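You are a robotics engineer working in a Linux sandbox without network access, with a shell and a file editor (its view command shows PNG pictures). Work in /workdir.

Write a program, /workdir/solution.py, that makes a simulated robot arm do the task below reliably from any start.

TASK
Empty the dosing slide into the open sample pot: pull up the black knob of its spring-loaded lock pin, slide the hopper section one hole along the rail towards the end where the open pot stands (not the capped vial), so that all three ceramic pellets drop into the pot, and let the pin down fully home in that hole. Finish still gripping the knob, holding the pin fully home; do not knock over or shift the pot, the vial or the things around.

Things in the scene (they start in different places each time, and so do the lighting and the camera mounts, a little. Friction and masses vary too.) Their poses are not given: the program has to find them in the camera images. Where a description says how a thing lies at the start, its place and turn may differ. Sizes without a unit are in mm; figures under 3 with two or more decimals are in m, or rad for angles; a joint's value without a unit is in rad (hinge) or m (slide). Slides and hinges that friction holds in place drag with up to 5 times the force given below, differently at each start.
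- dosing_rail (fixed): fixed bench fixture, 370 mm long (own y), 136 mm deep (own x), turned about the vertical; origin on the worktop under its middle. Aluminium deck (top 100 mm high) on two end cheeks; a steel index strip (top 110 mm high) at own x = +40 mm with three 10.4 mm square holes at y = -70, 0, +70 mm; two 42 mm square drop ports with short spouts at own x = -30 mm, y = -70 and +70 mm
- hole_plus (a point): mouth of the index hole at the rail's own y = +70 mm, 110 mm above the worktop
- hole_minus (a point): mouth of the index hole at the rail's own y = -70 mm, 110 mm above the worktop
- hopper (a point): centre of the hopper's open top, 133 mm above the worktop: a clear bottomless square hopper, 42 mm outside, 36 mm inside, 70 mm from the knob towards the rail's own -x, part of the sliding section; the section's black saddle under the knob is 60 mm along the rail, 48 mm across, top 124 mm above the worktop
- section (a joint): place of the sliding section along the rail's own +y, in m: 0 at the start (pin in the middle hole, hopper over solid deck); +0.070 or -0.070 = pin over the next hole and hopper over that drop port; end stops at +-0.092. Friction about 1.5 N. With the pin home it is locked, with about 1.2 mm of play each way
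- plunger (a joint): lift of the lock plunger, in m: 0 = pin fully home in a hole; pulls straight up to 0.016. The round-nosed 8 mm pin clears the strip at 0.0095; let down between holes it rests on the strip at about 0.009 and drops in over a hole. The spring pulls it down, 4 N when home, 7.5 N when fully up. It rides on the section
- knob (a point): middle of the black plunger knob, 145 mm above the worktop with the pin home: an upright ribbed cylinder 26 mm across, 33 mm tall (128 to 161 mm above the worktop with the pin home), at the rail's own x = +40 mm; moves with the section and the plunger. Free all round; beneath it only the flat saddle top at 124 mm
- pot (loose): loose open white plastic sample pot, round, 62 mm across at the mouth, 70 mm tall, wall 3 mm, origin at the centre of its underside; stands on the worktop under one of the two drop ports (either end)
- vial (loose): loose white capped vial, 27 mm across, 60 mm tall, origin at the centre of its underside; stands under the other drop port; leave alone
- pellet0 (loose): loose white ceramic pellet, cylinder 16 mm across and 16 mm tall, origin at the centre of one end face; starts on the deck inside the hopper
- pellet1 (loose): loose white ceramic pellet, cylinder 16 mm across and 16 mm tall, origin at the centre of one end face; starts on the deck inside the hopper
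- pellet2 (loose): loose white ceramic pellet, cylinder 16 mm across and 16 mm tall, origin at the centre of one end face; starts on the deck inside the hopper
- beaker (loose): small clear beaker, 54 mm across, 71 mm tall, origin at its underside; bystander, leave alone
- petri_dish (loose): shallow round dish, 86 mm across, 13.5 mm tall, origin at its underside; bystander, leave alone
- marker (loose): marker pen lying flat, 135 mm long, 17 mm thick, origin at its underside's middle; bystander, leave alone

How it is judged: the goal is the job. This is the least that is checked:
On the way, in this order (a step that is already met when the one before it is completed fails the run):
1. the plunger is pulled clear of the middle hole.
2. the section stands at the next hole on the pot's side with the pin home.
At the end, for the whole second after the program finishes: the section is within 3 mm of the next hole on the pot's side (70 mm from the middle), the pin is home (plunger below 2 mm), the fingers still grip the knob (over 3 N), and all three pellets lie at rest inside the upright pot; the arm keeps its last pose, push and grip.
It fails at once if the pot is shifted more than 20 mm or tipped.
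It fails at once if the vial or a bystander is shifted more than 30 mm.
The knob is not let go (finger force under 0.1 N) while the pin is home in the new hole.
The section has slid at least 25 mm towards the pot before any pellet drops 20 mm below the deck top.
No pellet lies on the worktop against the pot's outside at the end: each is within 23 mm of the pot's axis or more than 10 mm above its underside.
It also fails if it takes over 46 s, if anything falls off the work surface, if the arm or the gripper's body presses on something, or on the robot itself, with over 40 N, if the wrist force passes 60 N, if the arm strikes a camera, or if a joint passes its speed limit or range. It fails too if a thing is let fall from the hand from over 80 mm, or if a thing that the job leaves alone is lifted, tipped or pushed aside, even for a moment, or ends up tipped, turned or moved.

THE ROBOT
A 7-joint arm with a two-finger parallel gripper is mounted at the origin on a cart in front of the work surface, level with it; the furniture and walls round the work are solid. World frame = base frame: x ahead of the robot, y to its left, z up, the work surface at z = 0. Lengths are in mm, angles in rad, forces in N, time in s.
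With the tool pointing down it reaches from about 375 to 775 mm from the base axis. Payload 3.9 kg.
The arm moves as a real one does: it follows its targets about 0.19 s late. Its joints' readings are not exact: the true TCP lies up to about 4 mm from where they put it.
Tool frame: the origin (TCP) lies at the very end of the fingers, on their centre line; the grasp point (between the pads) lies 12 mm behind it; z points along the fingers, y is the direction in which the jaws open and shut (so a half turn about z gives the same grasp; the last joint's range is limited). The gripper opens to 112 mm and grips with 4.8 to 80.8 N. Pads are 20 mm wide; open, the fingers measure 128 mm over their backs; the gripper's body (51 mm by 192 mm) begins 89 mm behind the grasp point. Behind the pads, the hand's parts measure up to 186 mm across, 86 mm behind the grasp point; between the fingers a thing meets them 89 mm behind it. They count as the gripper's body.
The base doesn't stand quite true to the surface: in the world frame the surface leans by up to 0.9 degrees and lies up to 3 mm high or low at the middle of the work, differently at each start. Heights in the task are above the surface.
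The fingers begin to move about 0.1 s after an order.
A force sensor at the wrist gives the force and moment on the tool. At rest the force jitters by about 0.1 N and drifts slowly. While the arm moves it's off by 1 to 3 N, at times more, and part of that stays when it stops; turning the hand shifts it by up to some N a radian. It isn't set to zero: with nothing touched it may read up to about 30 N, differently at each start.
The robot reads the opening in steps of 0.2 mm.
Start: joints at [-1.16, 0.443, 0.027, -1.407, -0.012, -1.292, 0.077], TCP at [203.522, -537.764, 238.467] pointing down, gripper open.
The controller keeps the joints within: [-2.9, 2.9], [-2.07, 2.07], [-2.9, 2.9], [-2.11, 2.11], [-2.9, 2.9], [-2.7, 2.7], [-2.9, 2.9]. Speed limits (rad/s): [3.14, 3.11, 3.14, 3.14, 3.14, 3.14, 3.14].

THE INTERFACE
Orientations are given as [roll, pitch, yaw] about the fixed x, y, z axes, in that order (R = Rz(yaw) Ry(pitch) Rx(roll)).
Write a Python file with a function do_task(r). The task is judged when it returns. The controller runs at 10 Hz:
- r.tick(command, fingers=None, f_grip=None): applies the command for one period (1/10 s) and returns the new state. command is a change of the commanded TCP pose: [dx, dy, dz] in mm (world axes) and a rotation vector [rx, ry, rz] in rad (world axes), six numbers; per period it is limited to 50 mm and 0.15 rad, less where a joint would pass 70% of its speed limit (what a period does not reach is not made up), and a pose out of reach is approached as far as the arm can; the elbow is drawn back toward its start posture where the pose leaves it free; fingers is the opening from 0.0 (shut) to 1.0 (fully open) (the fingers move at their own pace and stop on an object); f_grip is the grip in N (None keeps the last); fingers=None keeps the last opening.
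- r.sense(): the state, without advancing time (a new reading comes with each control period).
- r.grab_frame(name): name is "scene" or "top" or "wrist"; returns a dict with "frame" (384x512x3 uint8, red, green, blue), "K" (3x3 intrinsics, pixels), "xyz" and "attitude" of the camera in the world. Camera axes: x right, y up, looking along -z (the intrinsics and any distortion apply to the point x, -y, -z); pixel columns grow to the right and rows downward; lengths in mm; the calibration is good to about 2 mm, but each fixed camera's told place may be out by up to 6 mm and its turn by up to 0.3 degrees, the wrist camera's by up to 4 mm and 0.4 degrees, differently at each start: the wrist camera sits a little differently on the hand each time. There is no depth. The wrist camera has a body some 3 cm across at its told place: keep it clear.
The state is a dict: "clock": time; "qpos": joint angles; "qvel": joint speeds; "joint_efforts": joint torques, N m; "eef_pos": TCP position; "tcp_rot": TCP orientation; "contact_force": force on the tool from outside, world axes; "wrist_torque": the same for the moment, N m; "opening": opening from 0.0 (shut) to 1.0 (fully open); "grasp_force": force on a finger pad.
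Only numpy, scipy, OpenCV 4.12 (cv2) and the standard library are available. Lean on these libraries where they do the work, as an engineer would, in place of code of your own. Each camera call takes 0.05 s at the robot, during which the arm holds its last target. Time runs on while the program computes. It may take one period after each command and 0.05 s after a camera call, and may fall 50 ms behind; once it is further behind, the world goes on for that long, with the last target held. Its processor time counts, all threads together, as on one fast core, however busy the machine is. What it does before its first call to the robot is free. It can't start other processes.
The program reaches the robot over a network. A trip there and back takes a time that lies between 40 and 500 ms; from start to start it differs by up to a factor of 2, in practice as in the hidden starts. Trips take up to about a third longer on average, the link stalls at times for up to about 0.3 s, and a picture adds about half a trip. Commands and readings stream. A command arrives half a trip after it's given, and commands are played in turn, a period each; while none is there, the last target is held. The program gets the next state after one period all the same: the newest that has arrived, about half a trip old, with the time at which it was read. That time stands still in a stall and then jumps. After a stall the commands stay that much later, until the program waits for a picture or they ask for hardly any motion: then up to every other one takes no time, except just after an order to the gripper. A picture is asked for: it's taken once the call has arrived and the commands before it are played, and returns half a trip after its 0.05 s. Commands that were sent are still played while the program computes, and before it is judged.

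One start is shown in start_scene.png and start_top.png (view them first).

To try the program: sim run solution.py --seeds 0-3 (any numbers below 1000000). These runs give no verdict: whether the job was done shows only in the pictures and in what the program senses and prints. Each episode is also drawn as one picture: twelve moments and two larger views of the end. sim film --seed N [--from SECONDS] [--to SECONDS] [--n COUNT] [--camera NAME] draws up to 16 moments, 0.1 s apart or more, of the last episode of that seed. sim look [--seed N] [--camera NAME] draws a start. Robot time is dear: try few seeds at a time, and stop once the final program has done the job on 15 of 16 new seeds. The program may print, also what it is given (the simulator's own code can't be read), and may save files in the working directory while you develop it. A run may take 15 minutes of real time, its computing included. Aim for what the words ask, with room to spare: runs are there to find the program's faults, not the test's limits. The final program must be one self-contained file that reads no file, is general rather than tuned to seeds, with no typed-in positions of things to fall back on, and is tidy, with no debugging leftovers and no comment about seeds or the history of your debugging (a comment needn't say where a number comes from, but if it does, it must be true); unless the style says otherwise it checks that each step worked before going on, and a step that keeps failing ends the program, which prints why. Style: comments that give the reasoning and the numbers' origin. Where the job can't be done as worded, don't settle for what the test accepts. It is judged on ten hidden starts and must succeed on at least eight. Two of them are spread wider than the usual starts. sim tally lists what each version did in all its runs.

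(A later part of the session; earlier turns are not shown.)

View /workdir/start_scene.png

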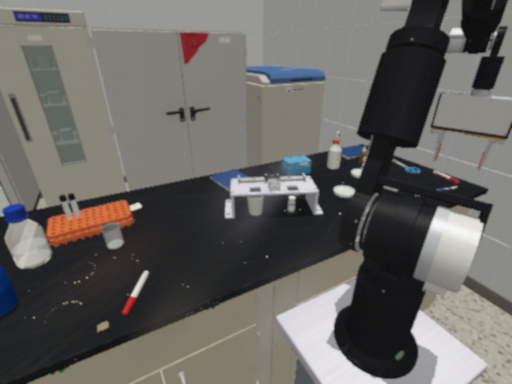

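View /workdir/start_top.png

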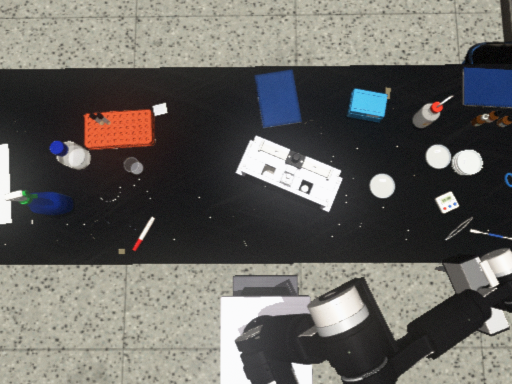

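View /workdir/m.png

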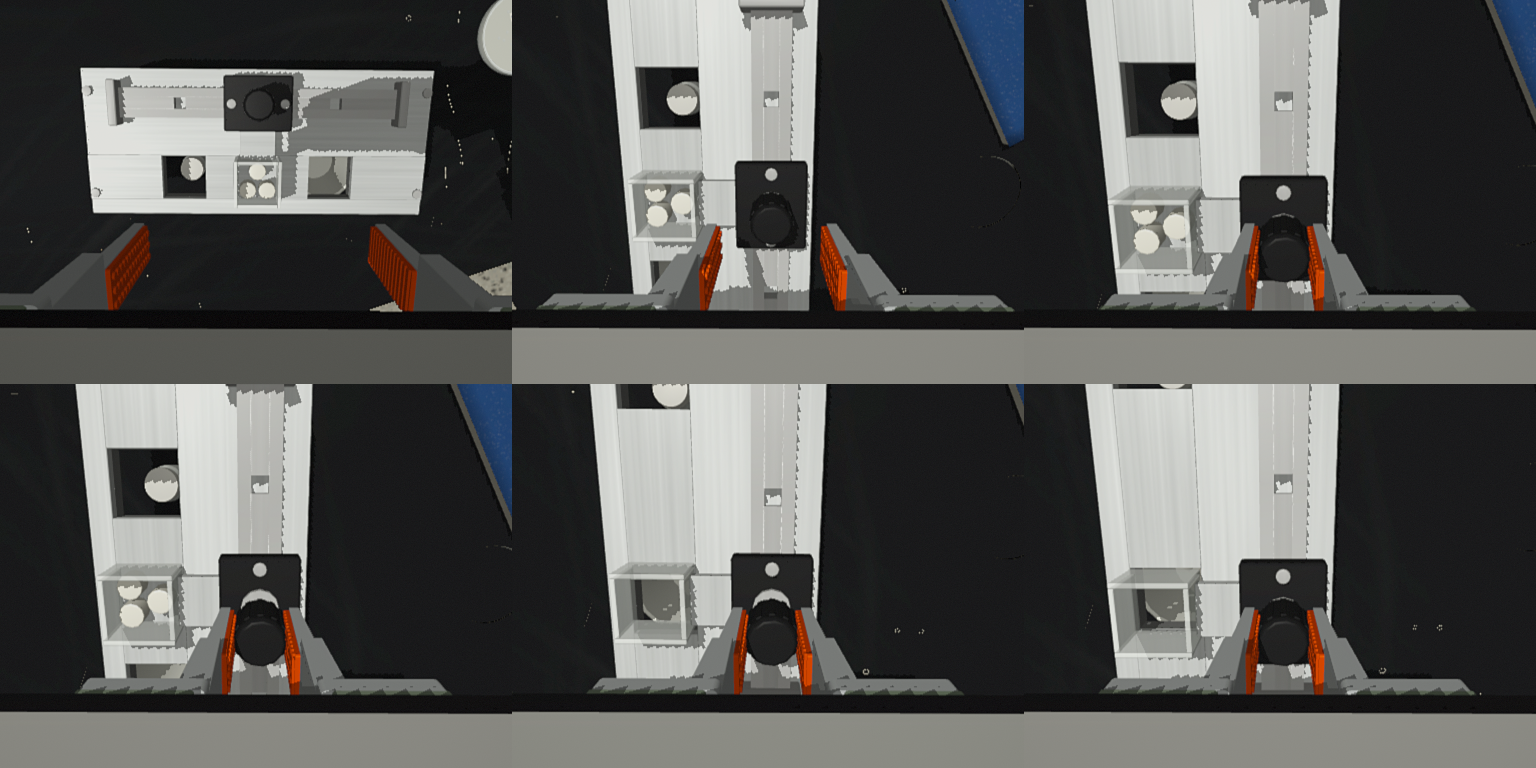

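```bash
cd /workdir; python3 -c "
import pickle,glob,numpy as np
np.set_printoptions(linewidth=200,formatter={'float':lambda x:f'{x:7.2f}'})
p,A,sad,f0,side,fr,log=pickle.load(open(glob.glob('d/p2*')[0],'rb'))
L=[l for l in log if l[0]!='a'];q0=L[30][2]['qpos'];e0=L[30][2]['joint_efforts'];print(q0,e0)
for t,c,s in L[::3]: print(f'{t:6}',round(s['clock'],1),(s['qpos']-q0)*1000,s['joint_efforts']-e0,(c[:3]-s['eef_pos'])@A)
"
```

```text
[  -0.14    0.52    0.09   -1.55   -0.05   -1.07   -1.25] [   9.83  -19.55   -7.05   18.54    1.33   -0.73   -0.53]
down   6.5 [-117.41  -67.62  169.26   24.75  -71.84 -107.43   61.48] [  -1.48    2.01    1.79   -0.33   -0.16    2.07    0.03] [  -0.18    0.55   -1.99]
down   6.8 [-105.47  -62.79  152.06   25.42  -64.86  -98.75   55.48] [   0.36    4.23    0.27   -7.16   -0.14    2.17    0.00] [  -1.26    0.13  -14.49]
down   7.1 [ -87.11  -46.00  125.96   10.54  -57.51  -64.73   49.03] [   0.01    3.11    0.23  -12.47   -0.15    2.17    0.03] [  -1.42   -0.08  -19.80]
down   7.5 [ -68.73  -23.70   99.50  -11.22  -50.61  -20.96   42.77] [  -0.15    0.64    0.17  -12.27   -0.10    2.08    0.01] [  -0.34    0.20   -9.64]
down   7.8 [ -54.21  -12.59   78.59  -17.35  -42.31   -2.15   35.58] [  -0.24    0.17    0.05  -11.54   -0.07    2.03    0.00] [  -0.12    0.28   -1.22]
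down   8.1 [ -42.24   -9.81   61.35  -17.37  -33.36   -0.66   28.00] [  -0.24    0.82   -0.09   -2.69   -0.10    2.04    0.01] [   1.49    0.72    0.33]
close  8.3 [ -31.72   -7.37   46.11  -12.13  -25.17   -0.61   21.08] [  -0.27    0.78   -0.19   -0.92   -0.11    2.00    0.02] [   0.59    0.50   -0.14]
close  8.7 [ -22.37   -5.26   32.57   -7.72  -17.86   -0.61   14.91] [  -0.31    0.63   -0.24   -0.82   -0.09    1.95    0.02] [  -0.09    0.33   -0.54]
close  8.9 [ -14.08   -3.33   20.38   -4.75  -11.31    0.08    9.39] [  -0.12    0.29   -0.11   -0.68   -0.02    1.20    0.02] [  -0.45    0.32   -0.57]
close  9.2 [  -6.83   -1.61    9.90   -2.29   -5.45    0.07    4.54] [  -0.03    0.17   -0.03   -0.35    0.03    0.64    0.01] [  -0.48    0.25   -0.56]
null   9.6 [   0.00    0.00    0.00    0.00    0.00    0.00    0.00] [   0.00    0.00    0.00    0.00    0.00    0.00    0.00] [  -0.51    0.23   -0.56]
null   9.8 [   5.76    1.52   -8.41    2.08    4.66   -0.34   -3.81] [  -0.12   -0.58    0.09   -0.07    0.03   -0.43    0.01] [  -0.49    0.25   -0.54]
null   10.2 [  10.45    2.65  -15.20    3.76    8.47   -0.73   -7.06] [   0.13   -0.91   -0.13   -0.19    0.10   -0.69    0.00] [  -0.43    0.23   -0.58]
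null   10.4 [  15.02    3.78  -21.94    5.40   12.32   -0.98  -10.13] [   0.18   -1.30   -0.19   -0.27    0.13   -0.97    0.03] [  -0.42    0.22   -0.62]
null   10.8 [  19.36    4.91  -28.32    6.89   15.86   -1.21  -13.07] [   0.20   -1.61   -0.27   -0.36    0.11   -1.16    0.02] [  -0.25    0.26   -0.61]
null   11.0 [  22.96    6.02  -33.64    8.39   18.94   -1.71  -15.60] [   0.17   -1.84   -0.40   -0.42    0.08   -1.27    0.01] [  -0.23    0.25   -0.60]
grip   11.3 [  26.38    6.95  -38.64    9.70   21.78   -2.02  -18.02] [   0.09   -1.96   -0.51   -0.38    0.08   -1.33    0.04] [  -0.22    0.24   -0.63]
grip   11.7 [  29.40    7.74  -43.12   10.72   24.33   -2.04  -20.03] [   0.08   -2.06   -0.57   -0.34    0.06   -1.47    0.01] [  -0.24    0.24   -0.63]
lift   12.2 [  33.47    8.83  -49.10   12.22   27.71   -2.35  -22.83] [  -0.27   -2.12   -0.58   -0.61    0.07   -1.49   -0.01] [  -0.24    0.24   -0.06]
lift   12.5 [  34.74    8.83  -51.02   13.75   28.89   -4.22  -23.81] [  -0.07   -5.74   -0.82   -0.70    0.05   -1.65    0.01] [  -0.23    0.25    1.17]
lift   12.8 [  36.61    8.87  -53.77   16.53   30.51   -7.72  -25.13] [  -0.07  -14.55   -0.85   -0.97    0.06   -1.95    0.03] [  -0.24    0.25    1.97]
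lift   13.1 [  38.32    8.84  -56.39   19.39   32.08  -11.61  -26.41] [  -0.07  -29.21   -0.92   -1.52    0.13   -2.39    0.00] [  -0.18    0.31    2.71]
lift   13.4 [  39.84    8.08  -58.61   22.07   33.42  -15.49  -27.58] [  -0.04  -34.46   -0.93   -1.67    0.15   -2.59    0.02] [  -0.15    0.31    3.09]
lift   13.7 [  41.15    6.39  -60.60   24.67   34.61  -19.54  -28.53] [  -0.01  -34.96   -0.94   -1.53    0.15   -2.59    0.03] [  -0.16    0.34    2.97]
lift   14.0 [  42.32    5.04  -62.36   27.29   35.69  -23.53  -29.37] [   0.01  -35.14   -0.94   -1.39    0.16   -2.64    0.01] [  -0.17    0.35    3.04]
lift   14.3 [  43.34    3.60  -63.89   29.78   36.60  -27.48  -30.17] [   0.09  -35.34   -0.92   -1.26    0.14   -2.66    0.03] [  -0.16    0.37    3.11]
lift   14.6 [  44.20    2.12  -65.25   32.29   37.39  -31.46  -30.85] [   0.09  -35.51   -0.95   -1.13    0.15   -2.68    0.01] [  -0.17    0.42    3.15]
lift   14.9 [  44.99    0.71  -66.39   34.75   38.09  -35.51  -31.42] [   0.14  -35.70   -0.91   -0.98    0.16   -2.70    0.02] [  -0.12    0.42    3.26]
lift   15.2 [  45.63   -0.77  -67.41   37.23   38.75  -39.43  -31.93] [   0.17  -35.86   -0.92   -0.85    0.16   -2.73    0.03] [  -0.14    0.43    3.31]
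lift   15.5 [  46.16   -1.99  -68.30   39.23   39.33  -42.69  -32.36] [   0.43  -38.08   -1.03    0.61    0.12   -3.21    0.02] [  -0.12    0.47    3.69]
lift   15.8 [  46.49   -1.89  -68.82   39.75   39.92  -43.49  -32.76] [   0.84  -41.09   -1.31    2.47    0.06   -4.02    0.00] [  -0.03    0.41    3.57]
lift   16.1 [  46.94   -1.86  -69.53   39.82   40.43  -43.47  -33.10] [   0.95  -40.72   -1.40    2.90    0.06   -4.19    0.01] [   0.01    0.40    3.55]
back   16.6 [  47.51   -1.85  -70.33   39.85   40.83  -43.36  -33.51] [   1.00  -37.75   -1.53    1.73    0.04   -3.65    0.02] [   0.01    0.40    1.41]
back   16.8 [  47.91   -1.81  -70.95   39.86   41.12  -43.33  -33.73] [   1.07  -32.15   -1.58   -1.43    0.06   -2.27    0.03] [   0.05    0.43   -0.69]
back   17.1 [  48.50   -1.84  -71.90   39.78   41.76  -42.72  -34.06] [   1.01  -26.30   -1.41   -5.12   -0.03   -0.85    0.02] [  -0.03    0.39   -0.70]
back   17.4 [  48.86   -1.83  -72.44   39.77   42.10  -42.54  -34.31] [   1.03  -25.76   -1.40   -5.14   -0.07   -0.77    0.05] [  -0.03    0.38   -0.70]
slide  17.7 [  49.10   -1.86  -72.97   39.73   42.55  -42.40  -35.22] [  -2.14  -26.55   -1.67   -5.72   -0.15   -0.77    0.03] [  -0.02   -4.06   -0.72]
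slide  18.1 [  49.11   -1.95  -74.07   39.45   44.25  -41.57  -41.71] [ -17.12  -31.10   -2.35   -8.91   -0.62   -0.74   -0.13] [  -0.04   -8.46   -0.66]
slide  18.4 [  46.51   -2.01  -74.53   39.06   46.66  -41.02  -49.46] [ -22.00  -35.60   -4.55  -11.88   -1.32   -0.49   -0.21] [  -0.12  -11.91   -0.49]
slide  18.6 [  40.23   -2.36  -76.37   37.51   47.34  -41.09  -57.63] [ -21.96  -36.40   -3.56  -12.91   -1.26   -0.04   -0.24] [  -0.12  -11.76   -0.23]
slide  18.9 [  33.68   -3.98  -77.71   35.00   48.29  -40.10  -65.80] [ -22.01  -36.54   -3.64  -12.49   -1.35   -0.09   -0.20] [  -0.08  -11.84   -0.33]
slide  19.2 [  27.54   -5.16  -79.00   32.89   48.97  -39.32  -73.11] [ -21.61  -36.53   -3.56  -12.30   -1.31   -0.04   -0.22] [  -0.07  -12.13   -0.33]
slide  19.6 [  22.50   -6.04  -79.82   31.21   49.62  -38.66  -79.46] [ -22.20  -36.64   -3.78  -12.34   -1.38   -0.02   -0.19] [  -0.04  -13.33   -0.27]
slide  19.9 [  15.78   -7.15  -81.02   29.07   50.28  -37.85  -87.47] [ -22.16  -36.66   -3.79  -12.21   -1.42   -0.00   -0.23] [  -0.02  -13.34   -0.22]
slide  20.1 [   8.94   -8.23  -82.08   27.06   50.98  -37.13  -95.52] [ -22.23  -36.72   -3.86  -12.11   -1.44    0.05   -0.23] [   0.01  -13.38   -0.17]
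slide  20.4 [   2.23   -9.23  -83.06   25.18   51.63  -36.41 -103.39] [ -22.28  -36.79   -3.88  -11.98   -1.50    0.06   -0.24] [   0.02  -13.54   -0.13]
slide  20.8 [  -4.98  -10.22  -84.02   23.22   52.17  -35.75 -111.72] [ -22.27  -36.82   -3.91  -11.89   -1.49    0.12   -0.24] [   0.07  -13.40   -0.05]
slide  21.1 [ -12.02  -11.23  -84.91   21.49   52.71  -35.12 -119.81] [ -22.29  -36.86   -3.96  -11.76   -1.54    0.13   -0.24] [   0.07  -13.42   -0.06]
slide  21.4 [ -19.12  -12.02  -85.71   19.85   53.28  -34.52 -127.83] [ -22.32  -36.92   -4.00  -11.63   -1.53    0.17   -0.21] [   0.10  -13.46    0.03]
slide  21.6 [ -26.26  -12.91  -86.49   18.27   53.72  -33.99 -135.86] [ -22.31  -36.97   -4.00  -11.54   -1.59    0.24   -0.21] [   0.12  -13.47    0.04]
slide  21.9 [ -33.27  -13.69  -87.16   16.86   54.13  -33.65 -144.43] [ -22.62  -36.27   -4.10  -11.44   -1.54    0.31   -0.02] [   0.17  -13.61    0.06]
slide  22.2 [ -40.65  -14.34  -87.75   15.53   54.10  -33.42 -152.64] [ -22.59  -37.03   -4.22  -11.38   -1.33    0.43   -0.05] [   0.22  -11.97    0.11]
slide  22.6 [ -47.52  -15.08  -88.29   14.32   54.09  -33.09 -159.96] [ -21.80  -36.67   -3.97  -11.40   -1.21    0.47    0.04] [   0.23   -7.69    0.07]
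slide  22.9 [ -49.01  -15.19  -88.29   14.15   54.09  -33.07 -161.18] [ -22.41  -37.28   -3.29  -11.48   -1.33    0.49    0.03] [   0.21   -6.84    0.07]
lower  23.4 [ -49.42  -15.19  -88.29   14.10   54.14  -33.11 -161.19] [ -22.47  -36.95   -2.38  -11.98   -1.54    0.61    0.08] [   0.23   -6.61   -1.11]
lower  23.7 [ -49.53  -15.19  -88.27   12.38   54.08  -30.57 -161.17] [ -22.46  -31.65   -2.06  -11.78   -1.57    0.74    0.12] [   0.24   -6.54   -2.32]
lower  24.0 [ -49.64  -15.18  -88.30   10.11   54.08  -27.11 -161.18] [ -22.47  -26.00   -1.82  -11.64   -1.63    0.96    0.15] [   0.22   -6.46   -3.34]
lower  24.2 [ -49.72  -15.21  -88.31    7.85   54.11  -23.79 -161.17] [ -22.52  -20.62   -1.58  -11.49   -1.65    1.13    0.17] [   0.25   -6.42   -4.38]
lower  24.6 [ -52.70  -15.17  -88.31    2.67   54.11  -16.34 -161.22] [ -23.17  -10.69   -1.91  -11.03   -3.07    1.55    0.28] [   0.22   -4.70   -4.39]
lower  24.9 [ -58.48  -14.11  -88.33   -2.40   54.12   -9.05 -161.32] [ -22.69   -1.83   -2.56  -10.62   -5.43    2.00    0.53] [   0.18   -1.37   -3.85]
lower  25.2 [ -59.39   -9.81  -88.29   -5.12   51.68   -3.91 -161.32] [ -22.90   -2.42   -3.28  -10.48   -5.49    2.22    0.84] [   0.18   -0.11   -2.39]
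lower  25.5 [ -59.37   -7.70  -88.29   -7.39   50.93    0.35 -161.35] [ -22.82   -2.19   -3.90  -10.24   -5.52    2.55    1.10] [   0.13    0.10   -2.25]
lower  25.8 [ -59.33   -5.72  -88.29   -9.60   50.75    4.50 -161.30] [ -22.58   -2.12   -4.62   -9.98   -5.58    2.80    1.38] [   0.12    0.13   -2.18]
lower  26.1 [ -59.38   -3.86  -88.28  -11.66   50.75    8.49 -160.95] [ -22.46   -1.99   -4.81  -10.06   -5.56    2.87    1.26] [   0.09    0.14   -2.23]
lower  26.4 [ -59.39   -2.64  -88.33  -12.99   50.71   11.12 -160.92] [ -22.38    1.67   -4.91  -11.87   -5.55    3.46    1.28] [   0.06    0.18   -2.89]
lower  26.7 [ -59.40   -2.76  -89.50  -13.81   50.64   12.55 -161.00] [ -22.22    7.33   -3.02  -13.33   -5.55    4.40    1.27] [  -0.01    0.86   -3.36]
lower  27.0 [ -59.38   -2.78  -89.54  -14.07   49.84   12.74 -160.93] [ -22.30    7.88   -3.09  -13.59   -5.04    4.66    1.31] [   0.00    1.13   -3.31]
lower  27.3 [ -59.36   -2.76  -89.51  -14.05   49.83   12.76 -160.95] [ -22.30    7.89   -3.04  -13.61   -5.09    4.68    1.28] [  -0.01    1.09   -3.31]
```

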